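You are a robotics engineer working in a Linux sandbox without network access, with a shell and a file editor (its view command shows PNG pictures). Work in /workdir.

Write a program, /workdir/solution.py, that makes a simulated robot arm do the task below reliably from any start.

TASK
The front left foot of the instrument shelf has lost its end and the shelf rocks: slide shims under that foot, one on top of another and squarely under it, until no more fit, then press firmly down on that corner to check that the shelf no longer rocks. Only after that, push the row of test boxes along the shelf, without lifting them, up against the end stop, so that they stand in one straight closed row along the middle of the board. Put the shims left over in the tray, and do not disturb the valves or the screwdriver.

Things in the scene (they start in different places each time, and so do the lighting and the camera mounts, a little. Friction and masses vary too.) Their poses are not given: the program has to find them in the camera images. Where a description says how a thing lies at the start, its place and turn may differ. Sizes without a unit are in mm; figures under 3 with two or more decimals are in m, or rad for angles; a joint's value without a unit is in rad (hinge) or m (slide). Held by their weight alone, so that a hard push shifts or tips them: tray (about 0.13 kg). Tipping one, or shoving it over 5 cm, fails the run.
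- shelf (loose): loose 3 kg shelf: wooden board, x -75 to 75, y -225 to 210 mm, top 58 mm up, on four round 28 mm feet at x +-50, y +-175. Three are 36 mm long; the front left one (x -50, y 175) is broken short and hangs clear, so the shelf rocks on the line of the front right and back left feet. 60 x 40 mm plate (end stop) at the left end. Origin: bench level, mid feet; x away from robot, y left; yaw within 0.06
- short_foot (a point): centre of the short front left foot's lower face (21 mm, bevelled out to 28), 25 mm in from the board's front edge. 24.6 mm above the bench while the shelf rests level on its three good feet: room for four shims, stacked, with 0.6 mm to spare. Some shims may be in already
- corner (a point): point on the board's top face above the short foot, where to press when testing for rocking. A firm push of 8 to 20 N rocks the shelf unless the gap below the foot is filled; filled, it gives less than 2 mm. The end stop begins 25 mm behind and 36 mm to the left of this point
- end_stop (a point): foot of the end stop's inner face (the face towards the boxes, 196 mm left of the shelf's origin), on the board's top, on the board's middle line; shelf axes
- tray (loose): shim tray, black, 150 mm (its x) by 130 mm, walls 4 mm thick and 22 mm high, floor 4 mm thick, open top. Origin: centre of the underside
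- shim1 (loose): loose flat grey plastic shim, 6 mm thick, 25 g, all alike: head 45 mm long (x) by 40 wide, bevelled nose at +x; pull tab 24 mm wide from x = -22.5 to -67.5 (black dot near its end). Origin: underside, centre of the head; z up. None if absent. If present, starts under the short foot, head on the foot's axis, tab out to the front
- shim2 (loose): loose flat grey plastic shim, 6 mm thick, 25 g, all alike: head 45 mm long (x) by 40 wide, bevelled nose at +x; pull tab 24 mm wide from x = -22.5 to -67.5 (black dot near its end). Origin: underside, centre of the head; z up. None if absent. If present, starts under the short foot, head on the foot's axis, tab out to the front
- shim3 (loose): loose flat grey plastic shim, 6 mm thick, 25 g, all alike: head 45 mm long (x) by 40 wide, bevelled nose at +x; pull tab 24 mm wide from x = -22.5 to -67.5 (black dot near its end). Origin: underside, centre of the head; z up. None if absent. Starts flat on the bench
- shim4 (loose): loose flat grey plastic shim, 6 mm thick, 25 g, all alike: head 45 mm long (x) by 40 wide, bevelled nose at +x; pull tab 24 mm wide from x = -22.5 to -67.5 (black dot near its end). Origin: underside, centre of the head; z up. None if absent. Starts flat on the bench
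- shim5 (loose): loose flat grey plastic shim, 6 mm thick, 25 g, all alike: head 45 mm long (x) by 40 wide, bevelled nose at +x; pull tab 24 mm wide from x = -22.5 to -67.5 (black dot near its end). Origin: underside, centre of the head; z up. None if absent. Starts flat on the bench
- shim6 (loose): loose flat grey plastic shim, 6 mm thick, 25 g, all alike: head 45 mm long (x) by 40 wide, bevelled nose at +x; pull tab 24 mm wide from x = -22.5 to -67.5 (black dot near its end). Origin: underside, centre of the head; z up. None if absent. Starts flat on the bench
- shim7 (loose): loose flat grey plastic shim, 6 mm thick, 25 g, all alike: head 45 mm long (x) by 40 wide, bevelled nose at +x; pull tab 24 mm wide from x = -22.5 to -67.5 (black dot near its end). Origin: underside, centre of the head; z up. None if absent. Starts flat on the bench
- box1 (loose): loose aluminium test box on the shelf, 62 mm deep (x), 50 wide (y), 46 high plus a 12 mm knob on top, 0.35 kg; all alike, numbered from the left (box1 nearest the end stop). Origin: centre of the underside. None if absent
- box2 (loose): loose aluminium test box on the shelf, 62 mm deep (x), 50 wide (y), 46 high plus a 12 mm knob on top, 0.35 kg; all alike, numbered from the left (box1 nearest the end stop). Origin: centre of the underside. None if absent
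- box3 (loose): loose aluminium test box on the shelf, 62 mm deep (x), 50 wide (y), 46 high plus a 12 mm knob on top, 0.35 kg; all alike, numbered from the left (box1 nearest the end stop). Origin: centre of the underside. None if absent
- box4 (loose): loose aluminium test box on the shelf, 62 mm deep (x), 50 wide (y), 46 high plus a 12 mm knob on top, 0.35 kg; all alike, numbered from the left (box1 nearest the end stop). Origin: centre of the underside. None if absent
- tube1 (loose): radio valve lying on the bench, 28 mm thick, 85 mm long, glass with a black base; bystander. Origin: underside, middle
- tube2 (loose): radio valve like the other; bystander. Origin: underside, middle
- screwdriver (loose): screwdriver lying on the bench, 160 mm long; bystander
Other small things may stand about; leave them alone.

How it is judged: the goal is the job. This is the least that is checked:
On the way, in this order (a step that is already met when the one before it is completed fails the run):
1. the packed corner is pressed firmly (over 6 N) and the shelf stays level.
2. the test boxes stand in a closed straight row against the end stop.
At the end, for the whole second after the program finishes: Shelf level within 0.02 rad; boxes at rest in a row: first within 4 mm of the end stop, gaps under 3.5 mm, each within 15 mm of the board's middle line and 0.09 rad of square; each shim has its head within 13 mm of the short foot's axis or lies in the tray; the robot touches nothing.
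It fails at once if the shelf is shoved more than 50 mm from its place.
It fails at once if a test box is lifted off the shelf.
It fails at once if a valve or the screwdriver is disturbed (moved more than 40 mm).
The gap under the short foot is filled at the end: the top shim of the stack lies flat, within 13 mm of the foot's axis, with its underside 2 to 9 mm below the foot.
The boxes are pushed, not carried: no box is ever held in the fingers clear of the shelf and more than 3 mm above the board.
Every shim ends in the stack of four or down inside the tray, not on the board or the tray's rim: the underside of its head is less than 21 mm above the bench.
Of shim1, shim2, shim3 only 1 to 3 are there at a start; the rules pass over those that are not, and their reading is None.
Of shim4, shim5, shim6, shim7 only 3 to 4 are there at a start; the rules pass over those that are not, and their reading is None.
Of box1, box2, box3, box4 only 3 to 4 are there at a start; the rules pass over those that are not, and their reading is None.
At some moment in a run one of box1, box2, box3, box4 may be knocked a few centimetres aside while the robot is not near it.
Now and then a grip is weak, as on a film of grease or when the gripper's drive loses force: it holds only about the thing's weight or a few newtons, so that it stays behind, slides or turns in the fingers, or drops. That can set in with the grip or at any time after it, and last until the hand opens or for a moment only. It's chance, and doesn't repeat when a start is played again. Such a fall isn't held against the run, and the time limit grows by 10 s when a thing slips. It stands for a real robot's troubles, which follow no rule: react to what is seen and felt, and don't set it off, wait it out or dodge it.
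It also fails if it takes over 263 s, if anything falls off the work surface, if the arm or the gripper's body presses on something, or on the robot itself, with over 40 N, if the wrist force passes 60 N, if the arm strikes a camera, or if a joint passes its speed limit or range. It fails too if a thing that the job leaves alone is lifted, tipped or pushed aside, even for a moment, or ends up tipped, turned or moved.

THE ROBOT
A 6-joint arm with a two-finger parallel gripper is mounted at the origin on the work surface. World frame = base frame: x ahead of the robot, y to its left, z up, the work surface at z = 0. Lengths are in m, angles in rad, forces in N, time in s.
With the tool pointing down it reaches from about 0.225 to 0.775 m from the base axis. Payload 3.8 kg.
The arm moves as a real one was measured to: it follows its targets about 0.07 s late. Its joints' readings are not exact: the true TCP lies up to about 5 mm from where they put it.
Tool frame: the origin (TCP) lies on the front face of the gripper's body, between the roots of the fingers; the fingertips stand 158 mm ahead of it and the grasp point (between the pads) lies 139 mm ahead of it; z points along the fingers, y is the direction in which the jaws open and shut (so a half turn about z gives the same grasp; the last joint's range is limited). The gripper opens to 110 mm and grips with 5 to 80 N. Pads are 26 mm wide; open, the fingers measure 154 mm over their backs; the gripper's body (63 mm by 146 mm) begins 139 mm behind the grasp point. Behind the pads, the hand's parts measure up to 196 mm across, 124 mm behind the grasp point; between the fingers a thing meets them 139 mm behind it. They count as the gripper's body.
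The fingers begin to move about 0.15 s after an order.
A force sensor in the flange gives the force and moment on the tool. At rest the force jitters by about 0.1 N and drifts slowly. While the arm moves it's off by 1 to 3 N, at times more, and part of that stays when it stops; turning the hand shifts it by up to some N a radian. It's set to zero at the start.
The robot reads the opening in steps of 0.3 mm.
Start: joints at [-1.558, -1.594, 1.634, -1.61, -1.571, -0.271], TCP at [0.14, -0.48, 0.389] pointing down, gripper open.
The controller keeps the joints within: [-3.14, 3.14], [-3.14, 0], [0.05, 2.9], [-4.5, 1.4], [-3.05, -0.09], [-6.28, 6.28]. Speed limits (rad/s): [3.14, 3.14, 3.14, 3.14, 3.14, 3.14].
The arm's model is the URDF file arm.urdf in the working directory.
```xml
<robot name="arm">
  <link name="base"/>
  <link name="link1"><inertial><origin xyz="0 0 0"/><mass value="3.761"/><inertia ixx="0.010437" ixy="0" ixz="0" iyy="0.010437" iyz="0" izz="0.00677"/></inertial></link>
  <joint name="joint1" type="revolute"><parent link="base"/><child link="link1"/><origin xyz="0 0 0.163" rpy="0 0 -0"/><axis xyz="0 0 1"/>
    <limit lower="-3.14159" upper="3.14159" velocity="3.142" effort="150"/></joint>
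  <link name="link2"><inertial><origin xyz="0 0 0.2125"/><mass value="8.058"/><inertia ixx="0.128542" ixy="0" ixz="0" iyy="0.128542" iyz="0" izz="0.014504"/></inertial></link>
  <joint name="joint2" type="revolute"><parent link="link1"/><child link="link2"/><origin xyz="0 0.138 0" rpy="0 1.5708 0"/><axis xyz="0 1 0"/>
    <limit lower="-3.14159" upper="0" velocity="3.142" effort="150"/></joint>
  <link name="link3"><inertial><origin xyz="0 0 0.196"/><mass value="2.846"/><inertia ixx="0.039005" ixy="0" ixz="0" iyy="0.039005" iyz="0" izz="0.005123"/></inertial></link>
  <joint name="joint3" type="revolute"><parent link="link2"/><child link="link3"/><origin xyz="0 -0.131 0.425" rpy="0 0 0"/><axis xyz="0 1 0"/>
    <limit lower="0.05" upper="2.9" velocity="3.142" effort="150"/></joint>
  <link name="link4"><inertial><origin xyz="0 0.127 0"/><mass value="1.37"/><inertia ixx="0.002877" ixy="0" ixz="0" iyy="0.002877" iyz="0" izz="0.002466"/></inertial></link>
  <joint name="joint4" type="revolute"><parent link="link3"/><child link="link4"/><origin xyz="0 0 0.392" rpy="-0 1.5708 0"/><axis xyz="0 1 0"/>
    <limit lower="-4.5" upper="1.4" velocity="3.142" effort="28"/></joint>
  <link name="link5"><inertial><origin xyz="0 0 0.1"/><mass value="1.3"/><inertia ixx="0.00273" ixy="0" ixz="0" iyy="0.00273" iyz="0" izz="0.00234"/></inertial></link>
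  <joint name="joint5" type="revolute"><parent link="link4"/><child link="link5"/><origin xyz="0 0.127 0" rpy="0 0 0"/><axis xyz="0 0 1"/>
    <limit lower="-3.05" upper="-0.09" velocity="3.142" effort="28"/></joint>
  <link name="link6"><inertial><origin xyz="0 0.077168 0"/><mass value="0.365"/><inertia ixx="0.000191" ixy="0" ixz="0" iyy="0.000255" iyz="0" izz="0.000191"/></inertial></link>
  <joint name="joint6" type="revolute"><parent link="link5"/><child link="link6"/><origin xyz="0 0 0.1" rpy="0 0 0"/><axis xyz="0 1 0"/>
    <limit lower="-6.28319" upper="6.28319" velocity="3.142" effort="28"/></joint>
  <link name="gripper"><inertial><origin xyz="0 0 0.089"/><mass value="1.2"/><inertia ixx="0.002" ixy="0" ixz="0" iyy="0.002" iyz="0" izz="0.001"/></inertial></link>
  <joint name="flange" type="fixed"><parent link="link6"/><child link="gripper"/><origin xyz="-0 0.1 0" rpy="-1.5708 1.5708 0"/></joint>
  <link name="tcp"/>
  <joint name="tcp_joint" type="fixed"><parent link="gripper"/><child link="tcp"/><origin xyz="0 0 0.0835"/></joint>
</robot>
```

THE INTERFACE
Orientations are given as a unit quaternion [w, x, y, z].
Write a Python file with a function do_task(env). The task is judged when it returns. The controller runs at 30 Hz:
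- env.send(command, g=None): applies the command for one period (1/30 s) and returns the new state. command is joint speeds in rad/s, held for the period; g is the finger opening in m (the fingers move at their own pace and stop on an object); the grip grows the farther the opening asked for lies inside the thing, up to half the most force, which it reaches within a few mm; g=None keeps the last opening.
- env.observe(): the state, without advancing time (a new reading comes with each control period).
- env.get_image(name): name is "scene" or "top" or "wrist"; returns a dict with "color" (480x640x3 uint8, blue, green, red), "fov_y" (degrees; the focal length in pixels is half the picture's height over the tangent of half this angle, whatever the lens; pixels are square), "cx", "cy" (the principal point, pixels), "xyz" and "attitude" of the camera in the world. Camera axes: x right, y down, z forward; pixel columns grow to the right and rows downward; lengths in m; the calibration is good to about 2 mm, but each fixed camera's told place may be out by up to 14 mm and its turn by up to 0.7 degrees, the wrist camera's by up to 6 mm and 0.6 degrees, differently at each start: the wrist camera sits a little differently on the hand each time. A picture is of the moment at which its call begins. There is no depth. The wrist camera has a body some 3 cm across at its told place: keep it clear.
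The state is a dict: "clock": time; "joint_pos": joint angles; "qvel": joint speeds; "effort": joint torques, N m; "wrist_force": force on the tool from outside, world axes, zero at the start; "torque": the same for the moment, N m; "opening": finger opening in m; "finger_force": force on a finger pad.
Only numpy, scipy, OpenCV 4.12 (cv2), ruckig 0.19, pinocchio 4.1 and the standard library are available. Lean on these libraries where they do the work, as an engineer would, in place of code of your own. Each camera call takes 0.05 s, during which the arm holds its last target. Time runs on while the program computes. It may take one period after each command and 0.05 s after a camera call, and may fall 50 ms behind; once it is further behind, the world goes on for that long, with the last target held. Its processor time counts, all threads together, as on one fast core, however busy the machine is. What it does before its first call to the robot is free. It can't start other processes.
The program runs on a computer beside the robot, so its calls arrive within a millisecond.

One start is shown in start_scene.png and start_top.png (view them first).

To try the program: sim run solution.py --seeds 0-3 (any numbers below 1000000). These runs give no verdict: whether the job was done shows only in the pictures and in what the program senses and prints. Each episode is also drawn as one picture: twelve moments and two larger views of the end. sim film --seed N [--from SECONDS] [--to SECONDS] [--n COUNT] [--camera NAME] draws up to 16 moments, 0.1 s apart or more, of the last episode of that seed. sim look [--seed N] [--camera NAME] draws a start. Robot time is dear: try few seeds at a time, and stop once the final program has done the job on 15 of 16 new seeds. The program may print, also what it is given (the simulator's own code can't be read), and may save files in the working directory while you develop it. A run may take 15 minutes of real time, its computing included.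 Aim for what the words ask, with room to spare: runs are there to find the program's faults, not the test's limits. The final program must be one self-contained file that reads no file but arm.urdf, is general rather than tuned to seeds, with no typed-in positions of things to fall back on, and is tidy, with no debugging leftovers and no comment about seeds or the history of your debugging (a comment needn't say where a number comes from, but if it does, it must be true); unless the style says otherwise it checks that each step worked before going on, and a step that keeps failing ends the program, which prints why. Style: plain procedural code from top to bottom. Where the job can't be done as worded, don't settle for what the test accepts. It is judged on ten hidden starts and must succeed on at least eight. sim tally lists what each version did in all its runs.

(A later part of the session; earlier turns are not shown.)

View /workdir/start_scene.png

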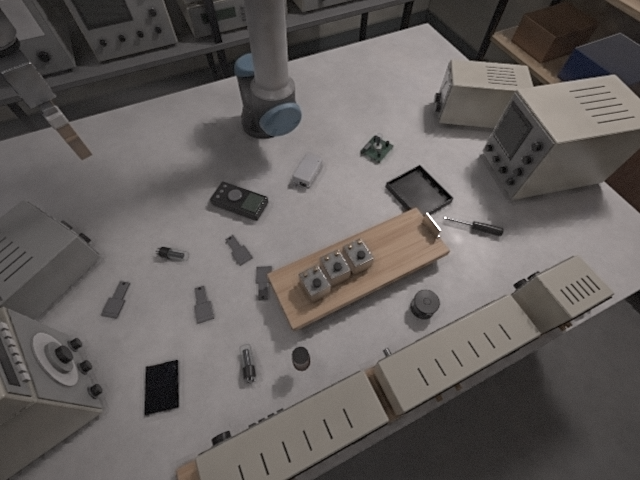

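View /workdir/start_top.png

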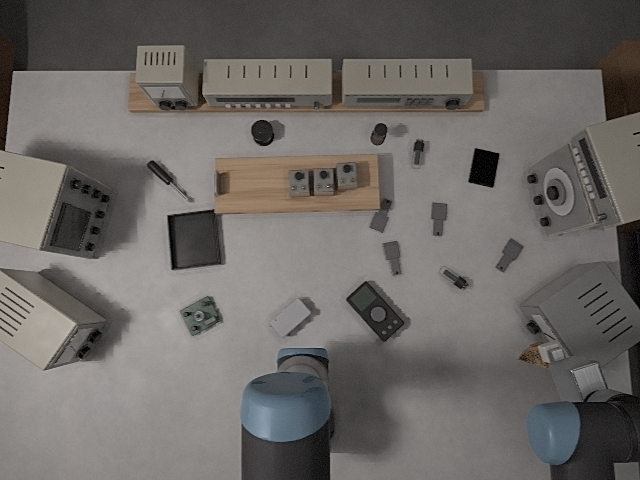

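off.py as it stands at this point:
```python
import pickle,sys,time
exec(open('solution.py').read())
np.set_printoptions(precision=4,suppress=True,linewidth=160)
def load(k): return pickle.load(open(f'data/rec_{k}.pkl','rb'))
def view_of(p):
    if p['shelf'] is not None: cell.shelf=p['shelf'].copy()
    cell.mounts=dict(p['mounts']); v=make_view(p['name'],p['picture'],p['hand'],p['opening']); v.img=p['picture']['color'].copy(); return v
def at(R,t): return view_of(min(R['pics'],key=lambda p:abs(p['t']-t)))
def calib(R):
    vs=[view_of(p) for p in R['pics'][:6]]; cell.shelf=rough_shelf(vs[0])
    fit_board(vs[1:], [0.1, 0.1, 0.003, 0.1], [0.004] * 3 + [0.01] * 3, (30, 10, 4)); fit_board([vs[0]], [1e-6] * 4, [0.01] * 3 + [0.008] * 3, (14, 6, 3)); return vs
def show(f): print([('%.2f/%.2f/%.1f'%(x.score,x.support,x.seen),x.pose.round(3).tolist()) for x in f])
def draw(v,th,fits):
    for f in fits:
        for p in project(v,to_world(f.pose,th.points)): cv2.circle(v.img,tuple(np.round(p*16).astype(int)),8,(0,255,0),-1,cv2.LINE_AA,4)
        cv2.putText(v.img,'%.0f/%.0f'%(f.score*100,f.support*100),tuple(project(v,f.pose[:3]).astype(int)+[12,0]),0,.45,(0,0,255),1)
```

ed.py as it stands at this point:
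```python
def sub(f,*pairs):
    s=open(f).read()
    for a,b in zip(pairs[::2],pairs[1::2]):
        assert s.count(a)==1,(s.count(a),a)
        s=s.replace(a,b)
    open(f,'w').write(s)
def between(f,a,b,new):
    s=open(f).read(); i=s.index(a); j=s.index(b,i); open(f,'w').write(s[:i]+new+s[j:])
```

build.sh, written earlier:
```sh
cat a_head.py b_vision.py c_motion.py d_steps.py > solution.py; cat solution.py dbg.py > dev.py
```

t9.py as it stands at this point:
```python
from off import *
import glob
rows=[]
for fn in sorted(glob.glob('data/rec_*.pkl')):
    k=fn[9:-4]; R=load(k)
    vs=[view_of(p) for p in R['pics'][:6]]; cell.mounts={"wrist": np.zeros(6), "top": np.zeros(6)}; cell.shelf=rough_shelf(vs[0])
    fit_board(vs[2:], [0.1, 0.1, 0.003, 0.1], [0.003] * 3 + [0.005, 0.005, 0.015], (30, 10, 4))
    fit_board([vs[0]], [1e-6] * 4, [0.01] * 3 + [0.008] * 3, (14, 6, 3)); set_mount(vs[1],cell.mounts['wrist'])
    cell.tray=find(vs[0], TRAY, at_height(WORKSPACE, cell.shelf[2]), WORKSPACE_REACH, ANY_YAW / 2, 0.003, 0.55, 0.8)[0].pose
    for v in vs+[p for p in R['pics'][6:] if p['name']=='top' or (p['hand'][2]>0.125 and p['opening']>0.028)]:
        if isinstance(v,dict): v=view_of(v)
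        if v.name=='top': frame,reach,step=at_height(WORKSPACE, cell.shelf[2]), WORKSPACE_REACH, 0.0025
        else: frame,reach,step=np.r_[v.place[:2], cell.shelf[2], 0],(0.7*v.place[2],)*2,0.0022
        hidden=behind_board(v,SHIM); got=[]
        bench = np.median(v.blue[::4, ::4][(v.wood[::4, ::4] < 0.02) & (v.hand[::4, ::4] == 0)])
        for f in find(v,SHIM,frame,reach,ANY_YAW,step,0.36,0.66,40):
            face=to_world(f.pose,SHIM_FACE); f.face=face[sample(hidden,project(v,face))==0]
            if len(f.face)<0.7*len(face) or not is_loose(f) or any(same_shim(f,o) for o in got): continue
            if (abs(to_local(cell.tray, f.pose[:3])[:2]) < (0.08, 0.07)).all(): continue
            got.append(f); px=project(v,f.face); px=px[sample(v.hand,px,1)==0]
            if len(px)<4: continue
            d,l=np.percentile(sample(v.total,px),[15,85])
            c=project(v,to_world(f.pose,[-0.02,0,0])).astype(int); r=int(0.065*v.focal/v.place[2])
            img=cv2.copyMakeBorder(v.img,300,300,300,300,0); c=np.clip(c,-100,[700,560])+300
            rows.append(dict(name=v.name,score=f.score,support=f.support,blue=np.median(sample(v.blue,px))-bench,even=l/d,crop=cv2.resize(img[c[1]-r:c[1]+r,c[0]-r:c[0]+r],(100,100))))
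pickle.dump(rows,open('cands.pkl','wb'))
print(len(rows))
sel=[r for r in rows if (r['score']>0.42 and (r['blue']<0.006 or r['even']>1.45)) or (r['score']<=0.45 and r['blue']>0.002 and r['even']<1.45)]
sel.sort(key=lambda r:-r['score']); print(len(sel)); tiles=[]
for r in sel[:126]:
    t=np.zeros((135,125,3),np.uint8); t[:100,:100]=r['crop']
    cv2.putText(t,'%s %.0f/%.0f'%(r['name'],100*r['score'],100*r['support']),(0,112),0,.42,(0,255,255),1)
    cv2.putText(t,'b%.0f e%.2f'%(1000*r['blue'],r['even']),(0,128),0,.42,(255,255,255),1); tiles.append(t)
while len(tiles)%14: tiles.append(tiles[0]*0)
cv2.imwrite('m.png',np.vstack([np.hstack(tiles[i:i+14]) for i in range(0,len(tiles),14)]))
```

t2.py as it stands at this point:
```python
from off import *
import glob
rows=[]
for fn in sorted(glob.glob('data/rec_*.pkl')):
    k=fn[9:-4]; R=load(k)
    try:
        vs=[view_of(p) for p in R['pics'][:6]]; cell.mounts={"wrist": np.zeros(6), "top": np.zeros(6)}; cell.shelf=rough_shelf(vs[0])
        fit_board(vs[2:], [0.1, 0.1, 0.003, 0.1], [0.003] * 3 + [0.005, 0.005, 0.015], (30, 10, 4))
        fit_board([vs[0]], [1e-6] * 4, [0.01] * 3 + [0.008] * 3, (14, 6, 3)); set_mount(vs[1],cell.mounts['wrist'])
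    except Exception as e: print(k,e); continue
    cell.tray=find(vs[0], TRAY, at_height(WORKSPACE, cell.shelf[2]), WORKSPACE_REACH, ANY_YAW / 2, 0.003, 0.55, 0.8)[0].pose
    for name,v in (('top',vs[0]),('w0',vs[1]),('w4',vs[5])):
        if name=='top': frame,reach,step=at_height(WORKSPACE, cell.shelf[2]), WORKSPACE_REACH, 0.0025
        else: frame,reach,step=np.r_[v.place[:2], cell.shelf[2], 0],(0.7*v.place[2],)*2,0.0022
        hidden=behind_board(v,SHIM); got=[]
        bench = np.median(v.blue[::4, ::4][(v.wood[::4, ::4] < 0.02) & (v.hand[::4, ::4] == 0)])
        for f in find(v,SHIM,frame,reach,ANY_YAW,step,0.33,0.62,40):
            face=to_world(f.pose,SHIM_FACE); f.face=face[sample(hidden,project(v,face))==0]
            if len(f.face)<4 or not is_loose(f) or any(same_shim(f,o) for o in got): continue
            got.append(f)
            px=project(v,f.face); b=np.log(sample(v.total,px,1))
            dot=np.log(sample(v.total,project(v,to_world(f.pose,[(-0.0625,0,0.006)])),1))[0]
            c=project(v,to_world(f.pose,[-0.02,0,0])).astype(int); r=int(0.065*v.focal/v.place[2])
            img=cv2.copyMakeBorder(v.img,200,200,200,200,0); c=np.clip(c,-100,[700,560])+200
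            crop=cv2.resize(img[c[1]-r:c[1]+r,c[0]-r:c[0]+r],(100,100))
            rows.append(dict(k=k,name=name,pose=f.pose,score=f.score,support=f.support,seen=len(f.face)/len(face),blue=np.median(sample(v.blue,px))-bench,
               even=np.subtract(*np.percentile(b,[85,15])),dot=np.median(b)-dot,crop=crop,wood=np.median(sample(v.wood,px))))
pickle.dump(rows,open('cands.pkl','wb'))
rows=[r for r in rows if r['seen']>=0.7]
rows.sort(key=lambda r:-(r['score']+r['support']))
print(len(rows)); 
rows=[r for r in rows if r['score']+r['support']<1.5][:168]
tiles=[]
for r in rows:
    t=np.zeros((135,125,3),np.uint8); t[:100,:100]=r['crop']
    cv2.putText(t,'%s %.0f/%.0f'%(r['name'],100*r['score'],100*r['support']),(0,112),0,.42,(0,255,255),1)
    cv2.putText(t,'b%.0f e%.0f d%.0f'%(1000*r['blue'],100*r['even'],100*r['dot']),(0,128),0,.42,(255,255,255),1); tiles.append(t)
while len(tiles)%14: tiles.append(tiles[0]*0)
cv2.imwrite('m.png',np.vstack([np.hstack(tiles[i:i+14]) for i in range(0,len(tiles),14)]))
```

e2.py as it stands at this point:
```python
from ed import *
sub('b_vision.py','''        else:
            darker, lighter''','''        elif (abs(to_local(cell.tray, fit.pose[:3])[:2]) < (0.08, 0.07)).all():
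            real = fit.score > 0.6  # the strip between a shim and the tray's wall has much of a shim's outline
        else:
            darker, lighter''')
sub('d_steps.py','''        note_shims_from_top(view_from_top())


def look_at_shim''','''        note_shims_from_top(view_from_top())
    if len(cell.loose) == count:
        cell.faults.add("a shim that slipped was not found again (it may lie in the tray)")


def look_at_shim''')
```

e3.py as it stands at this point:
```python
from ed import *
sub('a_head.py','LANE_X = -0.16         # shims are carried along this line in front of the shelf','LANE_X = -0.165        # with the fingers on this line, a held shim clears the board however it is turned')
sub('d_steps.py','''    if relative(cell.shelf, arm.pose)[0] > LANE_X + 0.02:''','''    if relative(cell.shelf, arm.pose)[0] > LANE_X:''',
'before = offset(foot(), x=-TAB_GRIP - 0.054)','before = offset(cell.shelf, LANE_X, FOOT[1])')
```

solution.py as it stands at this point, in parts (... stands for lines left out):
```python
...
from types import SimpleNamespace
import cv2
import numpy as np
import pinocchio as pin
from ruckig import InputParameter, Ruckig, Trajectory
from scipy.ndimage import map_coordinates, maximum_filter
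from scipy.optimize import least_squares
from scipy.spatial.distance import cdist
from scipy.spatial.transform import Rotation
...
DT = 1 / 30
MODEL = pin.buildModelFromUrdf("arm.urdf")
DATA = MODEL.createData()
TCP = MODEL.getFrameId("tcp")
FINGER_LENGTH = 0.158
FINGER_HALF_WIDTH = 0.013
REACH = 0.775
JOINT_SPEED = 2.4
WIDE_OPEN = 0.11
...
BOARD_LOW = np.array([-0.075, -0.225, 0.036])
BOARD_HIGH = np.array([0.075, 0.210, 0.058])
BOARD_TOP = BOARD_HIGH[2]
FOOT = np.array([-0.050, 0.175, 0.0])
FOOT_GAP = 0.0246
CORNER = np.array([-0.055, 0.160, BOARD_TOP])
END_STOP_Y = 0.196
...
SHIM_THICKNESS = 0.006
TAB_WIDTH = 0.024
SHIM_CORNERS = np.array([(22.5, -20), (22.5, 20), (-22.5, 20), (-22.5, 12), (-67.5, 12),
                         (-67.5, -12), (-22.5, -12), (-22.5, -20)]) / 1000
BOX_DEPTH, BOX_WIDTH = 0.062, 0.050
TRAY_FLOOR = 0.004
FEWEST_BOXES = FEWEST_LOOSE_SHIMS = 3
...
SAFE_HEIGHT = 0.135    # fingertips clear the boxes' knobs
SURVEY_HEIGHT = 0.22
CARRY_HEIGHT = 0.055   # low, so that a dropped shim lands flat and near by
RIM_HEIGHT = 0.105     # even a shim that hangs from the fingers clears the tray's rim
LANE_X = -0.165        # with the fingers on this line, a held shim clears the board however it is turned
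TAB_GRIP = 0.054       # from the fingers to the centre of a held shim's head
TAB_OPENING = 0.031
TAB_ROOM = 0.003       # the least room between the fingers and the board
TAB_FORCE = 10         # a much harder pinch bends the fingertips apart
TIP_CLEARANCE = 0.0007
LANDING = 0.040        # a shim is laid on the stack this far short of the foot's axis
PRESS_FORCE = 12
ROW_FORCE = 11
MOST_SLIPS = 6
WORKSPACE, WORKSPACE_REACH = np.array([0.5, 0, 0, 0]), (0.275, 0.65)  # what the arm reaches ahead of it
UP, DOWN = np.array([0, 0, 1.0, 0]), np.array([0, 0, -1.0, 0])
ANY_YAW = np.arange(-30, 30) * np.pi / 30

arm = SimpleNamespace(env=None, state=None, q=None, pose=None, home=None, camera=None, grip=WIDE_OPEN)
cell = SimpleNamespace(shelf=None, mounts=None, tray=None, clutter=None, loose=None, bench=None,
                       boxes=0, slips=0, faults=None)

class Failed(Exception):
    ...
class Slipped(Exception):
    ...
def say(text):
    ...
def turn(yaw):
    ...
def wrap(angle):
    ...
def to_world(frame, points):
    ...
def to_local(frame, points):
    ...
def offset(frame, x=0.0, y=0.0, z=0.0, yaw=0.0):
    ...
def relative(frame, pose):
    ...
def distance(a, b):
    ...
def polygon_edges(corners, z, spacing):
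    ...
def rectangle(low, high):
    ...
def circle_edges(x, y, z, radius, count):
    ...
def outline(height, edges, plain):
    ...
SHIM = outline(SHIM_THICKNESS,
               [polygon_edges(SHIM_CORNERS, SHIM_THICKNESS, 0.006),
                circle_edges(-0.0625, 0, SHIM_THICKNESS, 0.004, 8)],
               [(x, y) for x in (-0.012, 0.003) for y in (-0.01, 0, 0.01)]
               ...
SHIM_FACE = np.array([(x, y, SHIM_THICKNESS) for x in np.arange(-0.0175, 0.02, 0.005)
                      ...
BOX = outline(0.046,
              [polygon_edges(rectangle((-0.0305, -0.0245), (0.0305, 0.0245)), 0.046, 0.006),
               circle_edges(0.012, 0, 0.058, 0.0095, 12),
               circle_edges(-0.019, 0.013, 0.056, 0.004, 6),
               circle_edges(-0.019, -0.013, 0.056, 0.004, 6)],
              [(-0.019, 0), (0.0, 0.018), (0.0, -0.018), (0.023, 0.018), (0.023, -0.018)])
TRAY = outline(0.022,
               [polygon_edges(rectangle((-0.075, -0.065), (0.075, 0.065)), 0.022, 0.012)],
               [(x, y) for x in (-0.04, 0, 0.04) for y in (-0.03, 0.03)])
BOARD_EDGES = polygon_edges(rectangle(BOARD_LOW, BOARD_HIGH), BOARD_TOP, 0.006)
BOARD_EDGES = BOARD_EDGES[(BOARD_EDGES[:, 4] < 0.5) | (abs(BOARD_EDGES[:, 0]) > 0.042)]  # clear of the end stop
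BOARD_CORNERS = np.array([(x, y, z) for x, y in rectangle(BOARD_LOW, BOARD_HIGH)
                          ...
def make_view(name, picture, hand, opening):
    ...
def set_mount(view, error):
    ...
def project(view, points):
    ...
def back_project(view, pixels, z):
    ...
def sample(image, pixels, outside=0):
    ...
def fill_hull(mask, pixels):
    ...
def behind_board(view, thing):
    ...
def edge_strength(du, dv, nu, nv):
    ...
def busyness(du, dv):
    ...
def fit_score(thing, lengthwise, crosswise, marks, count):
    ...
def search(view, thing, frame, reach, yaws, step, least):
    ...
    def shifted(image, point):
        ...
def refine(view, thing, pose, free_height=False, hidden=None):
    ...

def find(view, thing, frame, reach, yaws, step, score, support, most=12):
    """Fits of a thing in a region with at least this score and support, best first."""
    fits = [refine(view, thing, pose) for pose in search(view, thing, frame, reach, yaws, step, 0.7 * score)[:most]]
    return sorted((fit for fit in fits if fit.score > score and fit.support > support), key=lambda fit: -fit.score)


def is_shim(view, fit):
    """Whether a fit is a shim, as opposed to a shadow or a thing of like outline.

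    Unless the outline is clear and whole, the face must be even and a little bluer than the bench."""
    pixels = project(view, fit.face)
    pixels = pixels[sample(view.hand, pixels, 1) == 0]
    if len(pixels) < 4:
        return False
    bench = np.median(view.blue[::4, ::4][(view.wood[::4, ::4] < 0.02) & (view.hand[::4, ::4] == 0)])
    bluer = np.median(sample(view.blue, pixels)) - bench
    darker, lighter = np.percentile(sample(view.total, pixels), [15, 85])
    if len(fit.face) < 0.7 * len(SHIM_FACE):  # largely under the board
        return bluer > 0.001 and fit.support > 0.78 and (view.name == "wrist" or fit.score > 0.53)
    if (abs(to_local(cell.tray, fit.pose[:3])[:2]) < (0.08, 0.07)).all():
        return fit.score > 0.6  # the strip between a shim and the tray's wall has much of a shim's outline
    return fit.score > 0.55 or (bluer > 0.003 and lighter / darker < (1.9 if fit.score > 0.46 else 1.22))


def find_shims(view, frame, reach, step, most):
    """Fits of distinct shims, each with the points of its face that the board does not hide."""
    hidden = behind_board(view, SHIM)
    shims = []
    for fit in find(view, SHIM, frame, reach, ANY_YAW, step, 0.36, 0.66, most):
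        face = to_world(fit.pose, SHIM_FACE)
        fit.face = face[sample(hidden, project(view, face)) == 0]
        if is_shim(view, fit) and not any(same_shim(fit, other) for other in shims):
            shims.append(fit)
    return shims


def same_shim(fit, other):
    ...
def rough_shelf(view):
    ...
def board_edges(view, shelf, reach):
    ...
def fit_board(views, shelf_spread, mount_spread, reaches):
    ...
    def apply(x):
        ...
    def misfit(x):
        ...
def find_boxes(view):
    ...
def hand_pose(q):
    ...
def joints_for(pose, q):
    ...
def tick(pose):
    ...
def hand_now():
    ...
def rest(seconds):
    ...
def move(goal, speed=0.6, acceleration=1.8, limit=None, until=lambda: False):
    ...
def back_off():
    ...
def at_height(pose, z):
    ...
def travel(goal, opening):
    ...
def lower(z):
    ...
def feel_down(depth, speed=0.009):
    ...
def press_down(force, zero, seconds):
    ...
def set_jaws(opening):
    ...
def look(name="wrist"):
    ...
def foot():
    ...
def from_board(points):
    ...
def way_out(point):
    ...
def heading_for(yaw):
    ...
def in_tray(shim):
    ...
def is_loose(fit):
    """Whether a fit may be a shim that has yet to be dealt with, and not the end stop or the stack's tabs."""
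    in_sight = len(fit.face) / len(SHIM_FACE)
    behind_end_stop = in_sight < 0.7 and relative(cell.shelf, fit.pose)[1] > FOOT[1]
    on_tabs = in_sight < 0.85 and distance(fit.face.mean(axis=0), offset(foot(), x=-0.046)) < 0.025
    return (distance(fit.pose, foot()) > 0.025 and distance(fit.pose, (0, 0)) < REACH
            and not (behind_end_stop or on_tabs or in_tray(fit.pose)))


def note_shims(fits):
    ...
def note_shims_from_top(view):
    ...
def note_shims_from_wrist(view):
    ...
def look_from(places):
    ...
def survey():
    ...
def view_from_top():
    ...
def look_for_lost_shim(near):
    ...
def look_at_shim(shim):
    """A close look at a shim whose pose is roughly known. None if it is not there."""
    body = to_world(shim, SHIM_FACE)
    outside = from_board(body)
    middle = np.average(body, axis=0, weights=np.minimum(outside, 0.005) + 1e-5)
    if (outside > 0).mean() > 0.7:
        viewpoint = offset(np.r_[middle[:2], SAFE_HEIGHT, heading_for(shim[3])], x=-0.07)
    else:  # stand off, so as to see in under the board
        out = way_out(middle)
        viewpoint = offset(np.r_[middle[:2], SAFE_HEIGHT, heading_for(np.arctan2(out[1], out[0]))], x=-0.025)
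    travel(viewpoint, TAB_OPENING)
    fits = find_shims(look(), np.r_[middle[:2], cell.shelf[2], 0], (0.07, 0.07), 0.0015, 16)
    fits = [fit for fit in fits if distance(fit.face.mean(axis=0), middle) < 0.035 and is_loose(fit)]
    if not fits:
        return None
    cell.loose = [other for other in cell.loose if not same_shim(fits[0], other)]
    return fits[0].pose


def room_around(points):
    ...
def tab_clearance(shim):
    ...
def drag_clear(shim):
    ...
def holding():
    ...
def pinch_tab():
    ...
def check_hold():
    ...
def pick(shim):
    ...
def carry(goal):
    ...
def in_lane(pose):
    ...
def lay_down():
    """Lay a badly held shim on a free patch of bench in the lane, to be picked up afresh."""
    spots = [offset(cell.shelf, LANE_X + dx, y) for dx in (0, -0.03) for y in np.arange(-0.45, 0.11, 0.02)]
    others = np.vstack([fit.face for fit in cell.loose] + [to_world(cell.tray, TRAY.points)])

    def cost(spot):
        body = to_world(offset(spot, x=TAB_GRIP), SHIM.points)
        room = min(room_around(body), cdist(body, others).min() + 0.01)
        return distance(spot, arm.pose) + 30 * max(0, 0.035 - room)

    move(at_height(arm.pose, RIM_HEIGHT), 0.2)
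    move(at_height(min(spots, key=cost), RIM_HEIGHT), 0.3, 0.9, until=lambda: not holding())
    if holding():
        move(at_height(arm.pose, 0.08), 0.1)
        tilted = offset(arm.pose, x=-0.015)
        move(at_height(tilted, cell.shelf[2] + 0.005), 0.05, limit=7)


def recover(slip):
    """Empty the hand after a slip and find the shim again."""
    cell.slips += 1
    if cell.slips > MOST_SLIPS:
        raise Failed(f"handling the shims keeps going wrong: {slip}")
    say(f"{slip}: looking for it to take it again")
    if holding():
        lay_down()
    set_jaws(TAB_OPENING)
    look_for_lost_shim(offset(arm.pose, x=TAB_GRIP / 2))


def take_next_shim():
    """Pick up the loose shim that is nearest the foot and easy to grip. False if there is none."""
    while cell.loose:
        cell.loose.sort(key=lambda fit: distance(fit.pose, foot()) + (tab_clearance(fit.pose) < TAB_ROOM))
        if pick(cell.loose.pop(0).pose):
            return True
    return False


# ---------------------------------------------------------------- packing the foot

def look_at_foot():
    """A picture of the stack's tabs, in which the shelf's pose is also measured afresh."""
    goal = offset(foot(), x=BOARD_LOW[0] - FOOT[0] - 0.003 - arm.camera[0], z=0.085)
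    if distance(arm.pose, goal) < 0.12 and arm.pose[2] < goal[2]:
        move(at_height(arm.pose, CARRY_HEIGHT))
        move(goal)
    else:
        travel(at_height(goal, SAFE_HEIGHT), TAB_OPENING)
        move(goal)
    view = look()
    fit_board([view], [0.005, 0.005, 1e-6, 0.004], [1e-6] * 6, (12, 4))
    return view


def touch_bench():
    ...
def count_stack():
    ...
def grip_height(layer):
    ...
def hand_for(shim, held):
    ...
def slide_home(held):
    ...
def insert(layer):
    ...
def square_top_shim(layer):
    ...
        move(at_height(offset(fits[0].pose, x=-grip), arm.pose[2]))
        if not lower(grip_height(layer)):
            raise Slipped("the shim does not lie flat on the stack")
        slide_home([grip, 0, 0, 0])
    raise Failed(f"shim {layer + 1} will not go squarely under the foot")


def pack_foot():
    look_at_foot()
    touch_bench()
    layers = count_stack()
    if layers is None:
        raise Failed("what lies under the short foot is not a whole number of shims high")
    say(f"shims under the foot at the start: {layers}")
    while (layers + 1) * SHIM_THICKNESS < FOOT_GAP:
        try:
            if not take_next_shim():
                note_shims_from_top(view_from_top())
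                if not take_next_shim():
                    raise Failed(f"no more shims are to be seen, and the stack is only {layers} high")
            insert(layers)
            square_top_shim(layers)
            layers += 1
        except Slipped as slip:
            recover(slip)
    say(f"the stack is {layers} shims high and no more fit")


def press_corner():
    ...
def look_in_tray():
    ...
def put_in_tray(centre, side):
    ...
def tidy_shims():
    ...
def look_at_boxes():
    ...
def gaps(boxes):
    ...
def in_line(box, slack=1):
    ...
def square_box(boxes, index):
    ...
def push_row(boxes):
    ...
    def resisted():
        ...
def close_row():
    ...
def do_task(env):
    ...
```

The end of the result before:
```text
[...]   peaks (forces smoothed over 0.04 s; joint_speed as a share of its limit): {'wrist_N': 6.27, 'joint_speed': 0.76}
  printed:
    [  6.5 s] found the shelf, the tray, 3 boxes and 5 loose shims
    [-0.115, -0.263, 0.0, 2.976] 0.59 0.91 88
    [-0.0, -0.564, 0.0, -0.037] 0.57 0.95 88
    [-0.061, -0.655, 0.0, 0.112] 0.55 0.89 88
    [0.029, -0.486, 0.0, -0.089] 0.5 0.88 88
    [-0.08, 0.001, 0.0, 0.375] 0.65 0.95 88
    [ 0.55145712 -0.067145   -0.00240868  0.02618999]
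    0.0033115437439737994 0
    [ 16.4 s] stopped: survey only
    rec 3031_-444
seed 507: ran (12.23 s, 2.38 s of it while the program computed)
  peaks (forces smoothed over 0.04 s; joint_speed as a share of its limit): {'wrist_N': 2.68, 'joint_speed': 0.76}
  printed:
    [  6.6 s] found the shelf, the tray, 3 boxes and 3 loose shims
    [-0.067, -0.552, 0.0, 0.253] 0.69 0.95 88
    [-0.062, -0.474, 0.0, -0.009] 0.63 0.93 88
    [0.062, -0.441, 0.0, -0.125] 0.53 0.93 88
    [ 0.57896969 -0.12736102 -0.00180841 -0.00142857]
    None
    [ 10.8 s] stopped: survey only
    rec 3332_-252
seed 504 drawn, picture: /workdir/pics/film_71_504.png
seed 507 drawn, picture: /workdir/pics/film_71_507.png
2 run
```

```bash
cd /workdir && cat > t12.py <<'E'
from off import *
R=load('3332_-252'); p=R['pics'][-1]; v=view_of(p); top=view_of({**R['pics'][0],'shelf':p['shelf'],'mounts':p['mounts']})
w0=view_of({**R['pics'][1],'shelf':p['shelf'],'mounts':p['mounts']})
cell.tray=np.array([.5,.4,0,0])
for w in (top,w0,v):
    hidden=behind_board(w,SHIM); bench = np.median(w.blue[::4, ::4][(w.wood[::4, ::4] < 0.02) & (w.hand[::4, ::4] == 0)])
    fs=find(w,SHIM,offset(foot(),0.05,-0.441),(0.07,0.07),ANY_YAW,0.0015,0.15,0.3,16)[:3]
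    for f in fs:
        face=to_world(f.pose,SHIM_FACE); f.face=face[sample(hidden,project(w,face))==0]; px=project(w,f.face)
        if len(px): d,l=np.percentile(sample(w.total,px),[15,85]); print(w.name,relative(foot(),f.pose).round(3),'%.2f/%.2f blue %.4f even %.2f'%(f.score,f.support,np.median(sample(w.blue,px))-bench,l/max(d,1)),len(px),is_shim(w,f))
    w.raw=w.img.copy(); draw(w,SHIM,fs[:1])
R=load('3031_-444'); a=R['pics'][0]['picture']['color']; b=R['pics'][-1]['picture']['color']
cv2.imwrite('m.png',np.vstack([np.hstack([w0.img,v.img,v.raw]),np.hstack([top.img,a,b])]))
E
python3 t12.py
```

View /workdir/m.png

```text
top [-0.026 -0.376  0.     2.05 ] 0.48/0.78 blue -0.0013 even 1.18 25 False
top [ 0.027 -0.399  0.     2.694] 0.48/0.84 blue -0.0022 even 1.01 2 False
top [ 0.061 -0.442  0.    -0.089] 0.47/0.85 blue 0.0021 even 1.18 76 False
wrist [ 0.066 -0.44   0.    -0.124] 0.47/0.86 blue 0.0017 even 1.38 88 False
wrist [ 0.012 -0.47   0.     3.026] 0.28/0.34 blue 0.0000 even 1.03 88 False
wrist [ 0.019 -0.402  0.    -3.005] 0.27/0.67 blue -0.0062 even 1.16 46 False
wrist [ 0.063 -0.446  0.    -0.193] 0.47/0.73 blue 0.0029 even 1.30 88 False
wrist [ 0.025 -0.4    0.     2.991] 0.30/0.61 blue -0.0108 even 1.09 52 False
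wrist [ 0.083 -0.499  0.     2.873] 0.26/0.48 blue 0.0003 even 9.17 88 False
```

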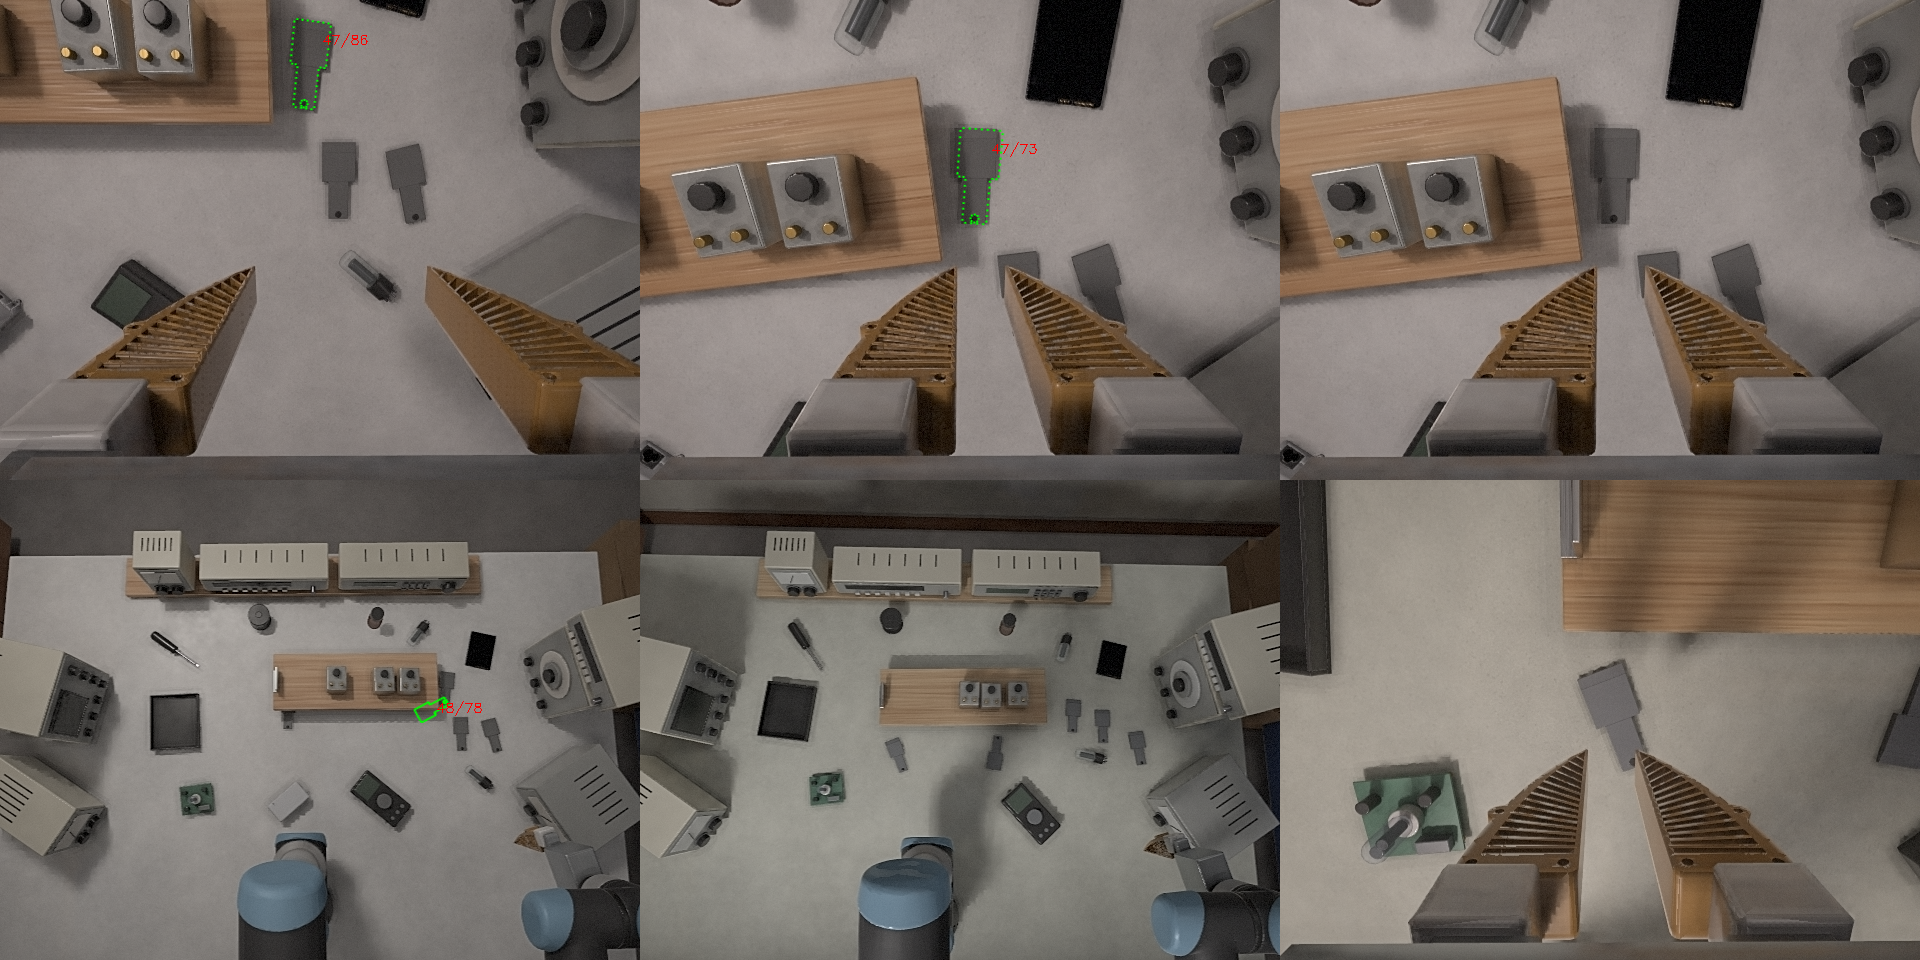

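```bash
cd /workdir && python3 - <<'E'
s=open('t9.py').read()
s=s.replace("step,0.36,0.66,40)","step,0.33,0.62,40)").replace("rows.append(dict(","rows.append(dict(merit=f.score-0.15*(l/d-1),")
a=s.index('sel=[r'); b=s.index('for r in sel')
s=s[:a]+"sel=[r for r in rows if 0.30<r['merit']<0.46]; sel.sort(key=lambda r:-r['merit']); print(len(sel)); tiles=[]\n"+s[b:]
s=s.replace("'b%.0f e%.2f'%(1000*r['blue'],r['even'])","'M%.3f e%.2f'%(r['merit'],r['even'])")
open('t13.py','w').write(s)
E
python3 t13.py
```

View /workdir/m.png

```text
518
66
```

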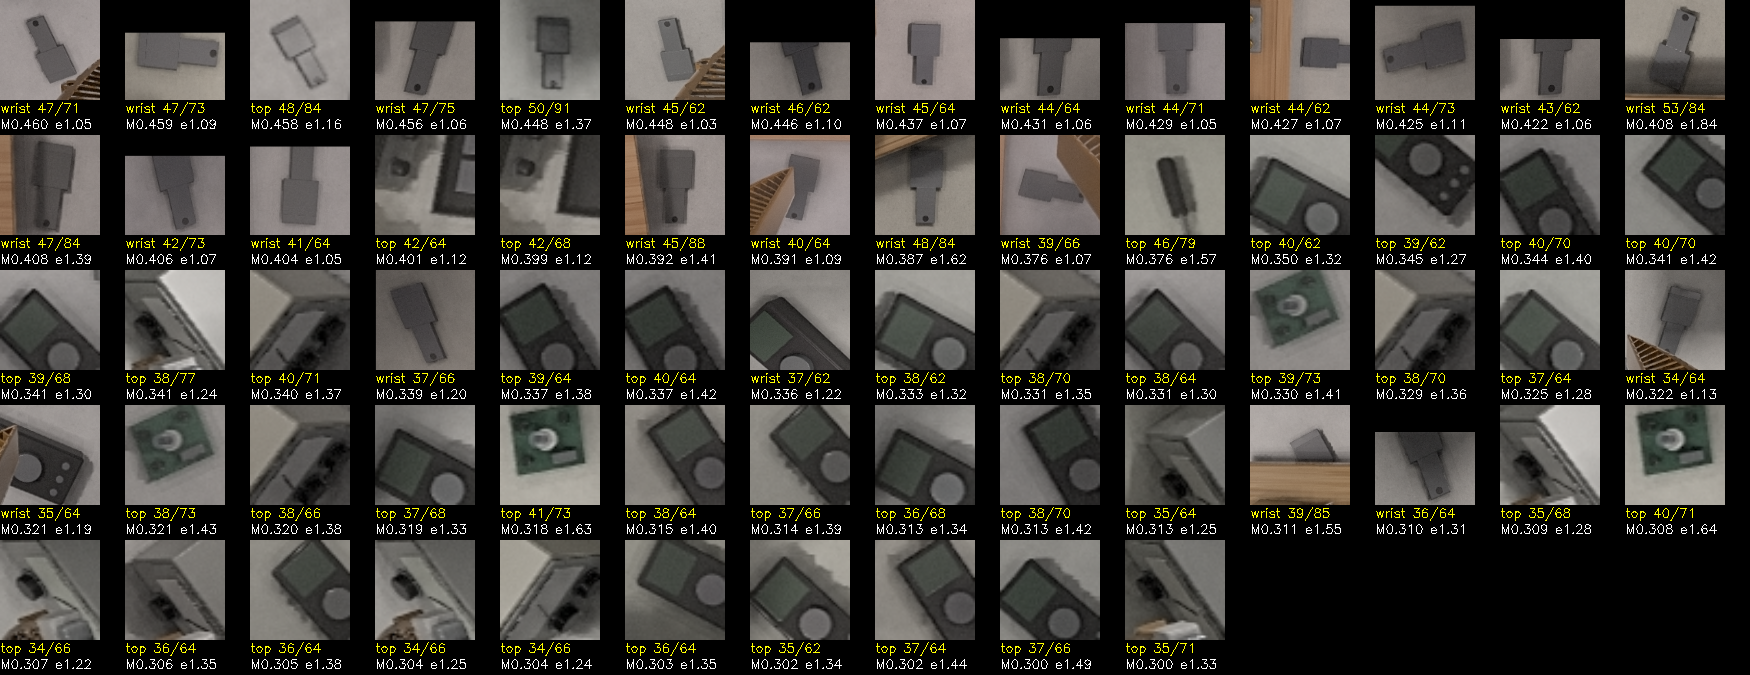

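```bash
cd /workdir && cp solution.py v17.py && cat > e6.py <<'E'
from ed import *
s=open('b_vision.py').read()
a=s.index('def is_shim('); b=s.index('def find_shims(')
new='''def is_shim(view, fit):
    """Whether a fit is a shim, as opposed to a shadow or a thing of like outline."""
    pixels = project(view, fit.face)
    pixels = pixels[sample(view.hand, pixels, 1) == 0]
    if len(pixels) < 4:
        return False
    if (abs(to_local(cell.tray, fit.pose[:3])[:2]) < (0.08, 0.07)).all():
        return fit.score > 0.6  # the strip between a shim and the tray's wall has much of a shim's outline
    close = view.name == "wrist"
    if fit.in_sight < MOSTLY and fit.support > 0.78 and (close or fit.score > 0.53):
        bench = view.blue[::4, ::4][(view.wood[::4, ::4] < 0.02) & (view.hand[::4, ::4] == 0)]
        if np.median(sample(view.blue, pixels)) > np.median(bench) + 0.001:  # the board's shadow is not bluer
            return True
    darker, lighter = np.percentile(sample(view.total, pixels), [15, 85])
    unevenness = lighter / darker - 1
    return fit.in_sight > 0.7 and fit.score - 0.15 * unevenness > (0.36 if close else 0.42)


'''
open('b_vision.py','w').write(s[:a]+new+s[b:])
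sub('b_vision.py','''project(view, face)) == 0]
        if is_shim''','''project(view, face)) == 0]
        fit.in_sight = len(fit.face) / len(face)
        if is_shim''')
sub('a_head.py','MOST_SLIPS = 6\n','MOST_SLIPS = 6\nMOSTLY = 0.85          # a shim with less than this share of its face in sight lies partly under the board\n')
sub('d_steps.py','''    in_sight = len(fit.face) / len(SHIM_FACE)
    behind_end_stop = in_sight < 0.7 and relative(cell.shelf, fit.pose)[1] > FOOT[1]
    on_tabs = in_sight < 0.85 and distance(fit.face.mean(axis=0), offset(foot(), x=-0.046)) < 0.025
    return (distance(fit.pose, foot()) > 0.025 and distance(fit.pose, (0, 0)) < REACH
            and not (behind_end_stop or on_tabs or in_tray(fit.pose)))
''','''    on_tabs = distance(fit.face.mean(axis=0), offset(foot(), x=-0.046)) < 0.025
    if fit.in_sight < MOSTLY and (on_tabs or relative(cell.shelf, fit.pose)[1] > FOOT[1]):
        return False
    return distance(fit.pose, foot()) > 0.025 and distance(fit.pose, (0, 0)) < REACH and not in_tray(fit.pose)


def blocks_foot(fit):
    """Whether a loose shim lies where the fingers and the other shims have to pass in front of the foot."""
    return (abs(to_local(offset(foot(), x=-0.07), fit.face)[:, :2]) < (0.07, 0.036)).all(axis=1).any()
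''',
'''    travel(viewpoint, TAB_OPENING)
    fits = find_shims(look(), np.r_[middle[:2], cell.shelf[2], 0], (0.07, 0.07), 0.0015, 16)
    fits = [fit for fit in fits if distance(fit.face.mean(axis=0), middle) < 0.035 and is_loose(fit)]
    if not fits:
        return None
    cell.loose = [other for other in cell.loose if not same_shim(fits[0], other)]
    return fits[0].pose
''','''    for rise in (0, 0.06):
        travel(viewpoint + UP * rise, TAB_OPENING)
        for fit in find_shims(look(), np.r_[middle[:2], cell.shelf[2], 0], (0.07, 0.07), 0.0015, 16):
            if distance(fit.face.mean(axis=0), middle) < 0.035 and is_loose(fit):
                cell.loose = [other for other in cell.loose if not same_shim(fit, other)]
                return fit.pose
    say(f"a close look shows no shim at x {middle[0]:.2f}, y {middle[1]:.2f}")
    return None
''',
'"""Lay a badly held shim on a free patch of bench in the lane, to be picked up afresh."""','"""Lay a shim, however badly held, on a free patch of bench in the lane, to be picked up afresh."""',
'''def recover(slip):
    """Empty the hand after a slip and find the shim again."""
    cell.slips += 1
    if cell.slips > MOST_SLIPS:
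        raise Failed(f"handling the shims keeps going wrong: {slip}")
    say(f"{slip}: looking for it to take it again")
    if holding():
        lay_down()
    set_jaws(TAB_OPENING)
    look_for_lost_shim(offset(arm.pose, x=TAB_GRIP / 2))
''','''def put_aside():
    """Empty the hand and note where the shim has come to lie."""
    if holding():
        lay_down()
    set_jaws(TAB_OPENING)
    look_for_lost_shim(offset(arm.pose, x=TAB_GRIP / 2))


def recover(slip):
    cell.slips += 1
    if cell.slips > MOST_SLIPS:
        raise Failed(f"handling the shims keeps going wrong: {slip}")
    say(f"{slip}: looking for it to take it again")
    put_aside()
''',
'''    """Pick up the loose shim that is nearest the foot and easy to grip. False if there is none."""
    while cell.loose:
        cell.loose.sort(key=lambda fit: distance(fit.pose, foot()) + (tab_clearance(fit.pose) < TAB_ROOM))
''','''    """Pick up a loose shim: one that blocks the foot, or else the nearest that is easy to grip. False if none."""
    while cell.loose:
        cell.loose.sort(key=lambda fit: (not blocks_foot(fit), tab_clearance(fit.pose) < TAB_ROOM,
                                         distance(fit.pose, foot())))
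''',
'''def look_at_foot():''','''def clear_way_to_foot():
    """Move aside the loose shims in front of the foot, where the bench and the stack are to be felt."""
    for _ in range(4):
        if not any(blocks_foot(fit) for fit in cell.loose):
            return
        say("a loose shim lies in front of the short foot: moving it aside")
        try:
            if take_next_shim():
                put_aside()
        except Slipped as slip:
            recover(slip)
    raise Failed("the bench in front of the short foot cannot be cleared")


def look_at_foot():''',
'''def pack_foot():
    look_at_foot()''','''def pack_foot():
    clear_way_to_foot()
    look_at_foot()''')
E
python3 e6.py; sh build.sh; awk 'length>120' solution.py; sed -i 's/v15.py/v17.py/' t11.py; python3 t11.py | cut -c1-24
```

View /workdir/m.png

```text
2870_-343 old 5 new 5 tr
2937_-452 old 5 new 5 tr
2958_-313 old 4 new 4 tr
2960_-516 old 5 new 5 tr
2961_-597 old 5 new 5 tr
2995_-591 old 4 new 4 tr
3006_-262 old 4 new 4 tr
3011_-250 old 4 new 4 tr
3018_-437 old 4 new 4 tr
3031_-444 old 5 new 5 tr
3036_-544 old 5 new 5 tr
3054_-211 old 4 new 4 tr
3065_-293 old 5 new 5 tr
3087_-554 old 4 new 4 tr
3092_-414 old 4 new 4 tr
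3185_-671 old 4 new 4 tr
3186_-385 old 5 new 5 tr
3224_-393 old 5 new 5 tr
3227_-200 old 4 new 4 tr
3332_-252 old 3 new 3 tr
7
```

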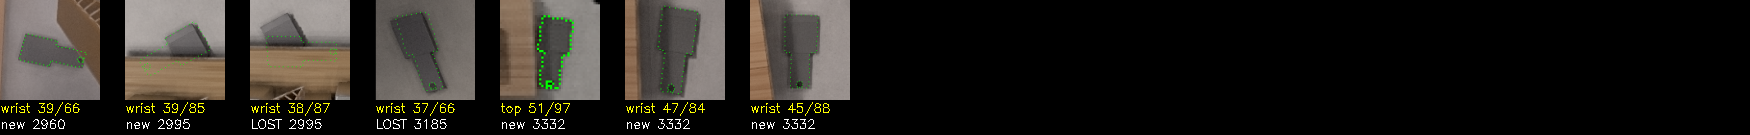

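```bash
cd /workdir && cat > t14.py <<'E'
from off import *
OLD={}; exec(open('v17.py').read(),OLD); OLD['cell']=cell
R=load('2995_-591'); cell.tray=np.array([.5,.45,0,0])
for i,p in enumerate(R['pics']):
    if p['name']=='wrist' and p['hand'][2]>0.125 and p['opening']>0.028:
        if i<6: p={**p,'shelf':R['pics'][6]['shelf'],'mounts':R['pics'][6]['mounts']}
        v=view_of(p); a=(np.r_[v.place[:2], cell.shelf[2], 0],(0.7*v.place[2],)*2,0.0022 if i<6 else 0.0015,40)
        N=[f for f in find_shims(v,*a) if is_loose(f) and f.in_sight<0.95]; O=[f for f in OLD['find_shims'](v,*a) if OLD['is_loose'](f) and len(f.face)<84]
        if N or O: print(i,round(p['t']),[(relative(cell.shelf,f.pose).round(3).tolist(),round(float(f.score),2),len(f.face)) for f in N],'|',[(relative(cell.shelf,f.pose).round(3).tolist(),round(float(f.score),2),len(f.face)) for f in O])
E
python3 t14.py; sim run solution.py --seeds 504,507 2>&1 | grep -v "printed" | cut -c1-160
```

```text
1 1 [([-0.082, -0.118, 0.0, 2.059], 0.47, 45)] | [([-0.082, -0.118, 0.0, 2.059], 0.47, 45)]
2 3 [([-0.084, -0.116, 0.0, -2.575], 0.47, 24)] | [([-0.084, -0.116, 0.0, -2.575], 0.47, 24)]
3 4 [([-0.085, -0.117, 0.0, 2.007], 0.47, 31)] | [([-0.085, -0.117, 0.0, 2.007], 0.47, 31)]
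5 7 [([-0.087, -0.117, 0.0, 2.082], 0.39, 62)] | [([-0.063, -0.116, 0.0, -1.562], 0.38, 8)]
11 30 [([-0.08, -0.112, 0.0, -2.647], 0.46, 16)] | [([-0.08, -0.112, 0.0, -2.647], 0.46, 16)]
20 70 [([-0.084, -0.114, 0.0, 2.017], 0.44, 50)] | [([-0.084, -0.114, 0.0, 2.017], 0.44, 50)]
seed 504: ran (153.56 s, 3.91 s of it while the program computed)
  peaks (forces smoothed over 0.04 s; joint_speed as a share of its limit): {'wrist_N': 12.91, 'joint_speed': 0.76}
    [  6.5 s] found the shelf, the tray, 3 boxes and 5 loose shims
    [  6.5 s] a loose shim lies in front of the short foot: moving it aside
    [ 28.2 s] shims under the foot at the start: 0
    [ 43.9 s] shim 1 is in, 0.9 mm from the foot's axis, turned 0.01 rad
    [ 63.0 s] shim 2 is in, 1.0 mm from the foot's axis, turned 0.00 rad
    [ 81.2 s] shim 3 is in, 1.7 mm from the foot's axis, turned 0.01 rad
    [ 99.3 s] shim 4 is in, 1.5 mm from the foot's axis, turned 0.01 rad
    [ 99.3 s] the stack is 4 shims high and no more fit
    [104.4 s] pressed the corner with 11.7 N: it gave 1.2 mm
    [124.7 s] a spare shim is in the tray
    [129.3 s] 3 boxes: gaps up to 156.9 mm, up to 8.2 mm off the middle line and 0.05 rad off square
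    [152.1 s] 3 boxes: gaps up to 1.1 mm, up to 1.9 mm off the middle line and 0.02 rad off square
    [152.1 s] done
seed 507: ran (114.71 s, 3.26 s of it while the program computed)
  peaks (forces smoothed over 0.04 s; joint_speed as a share of its limit): {'wrist_N': 12.78, 'joint_speed': 0.76}
    [  6.6 s] found the shelf, the tray, 3 boxes and 3 loose shims
    [ 16.7 s] shims under the foot at the start: 1
    [ 32.2 s] shim 2 lies 5 mm off, turned 0.08 rad: gripping it again
    [ 39.3 s] shim 2 is in, 1.6 mm from the foot's axis, turned -0.03 rad
    [ 57.1 s] shim 3 is in, 0.8 mm from the foot's axis, turned 0.01 rad
    [ 59.1 s] a shim's tab is too near the board to grip: dragging the shim out
    [ 82.1 s] shim 4 is in, 0.6 mm from the foot's axis, turned -0.01 rad
    [ 82.1 s] the stack is 4 shims high and no more fit
    [ 87.2 s] pressed the corner with 11.8 N: it gave 1.2 mm
    [ 91.3 s] 3 boxes: gaps up to 128.8 mm, up to 36.2 mm off the middle line and 0.06 rad off square
    [113.3 s] 3 boxes: gaps up to 0.9 mm, up to 1.5 mm off the middle line and 0.01 rad off square
    [113.3 s] done
seed 504 drawn, picture: /workdir/pics/film_73_504.png
seed 507 drawn, picture: /workdir/pics/film_73_507.png
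2 run
```

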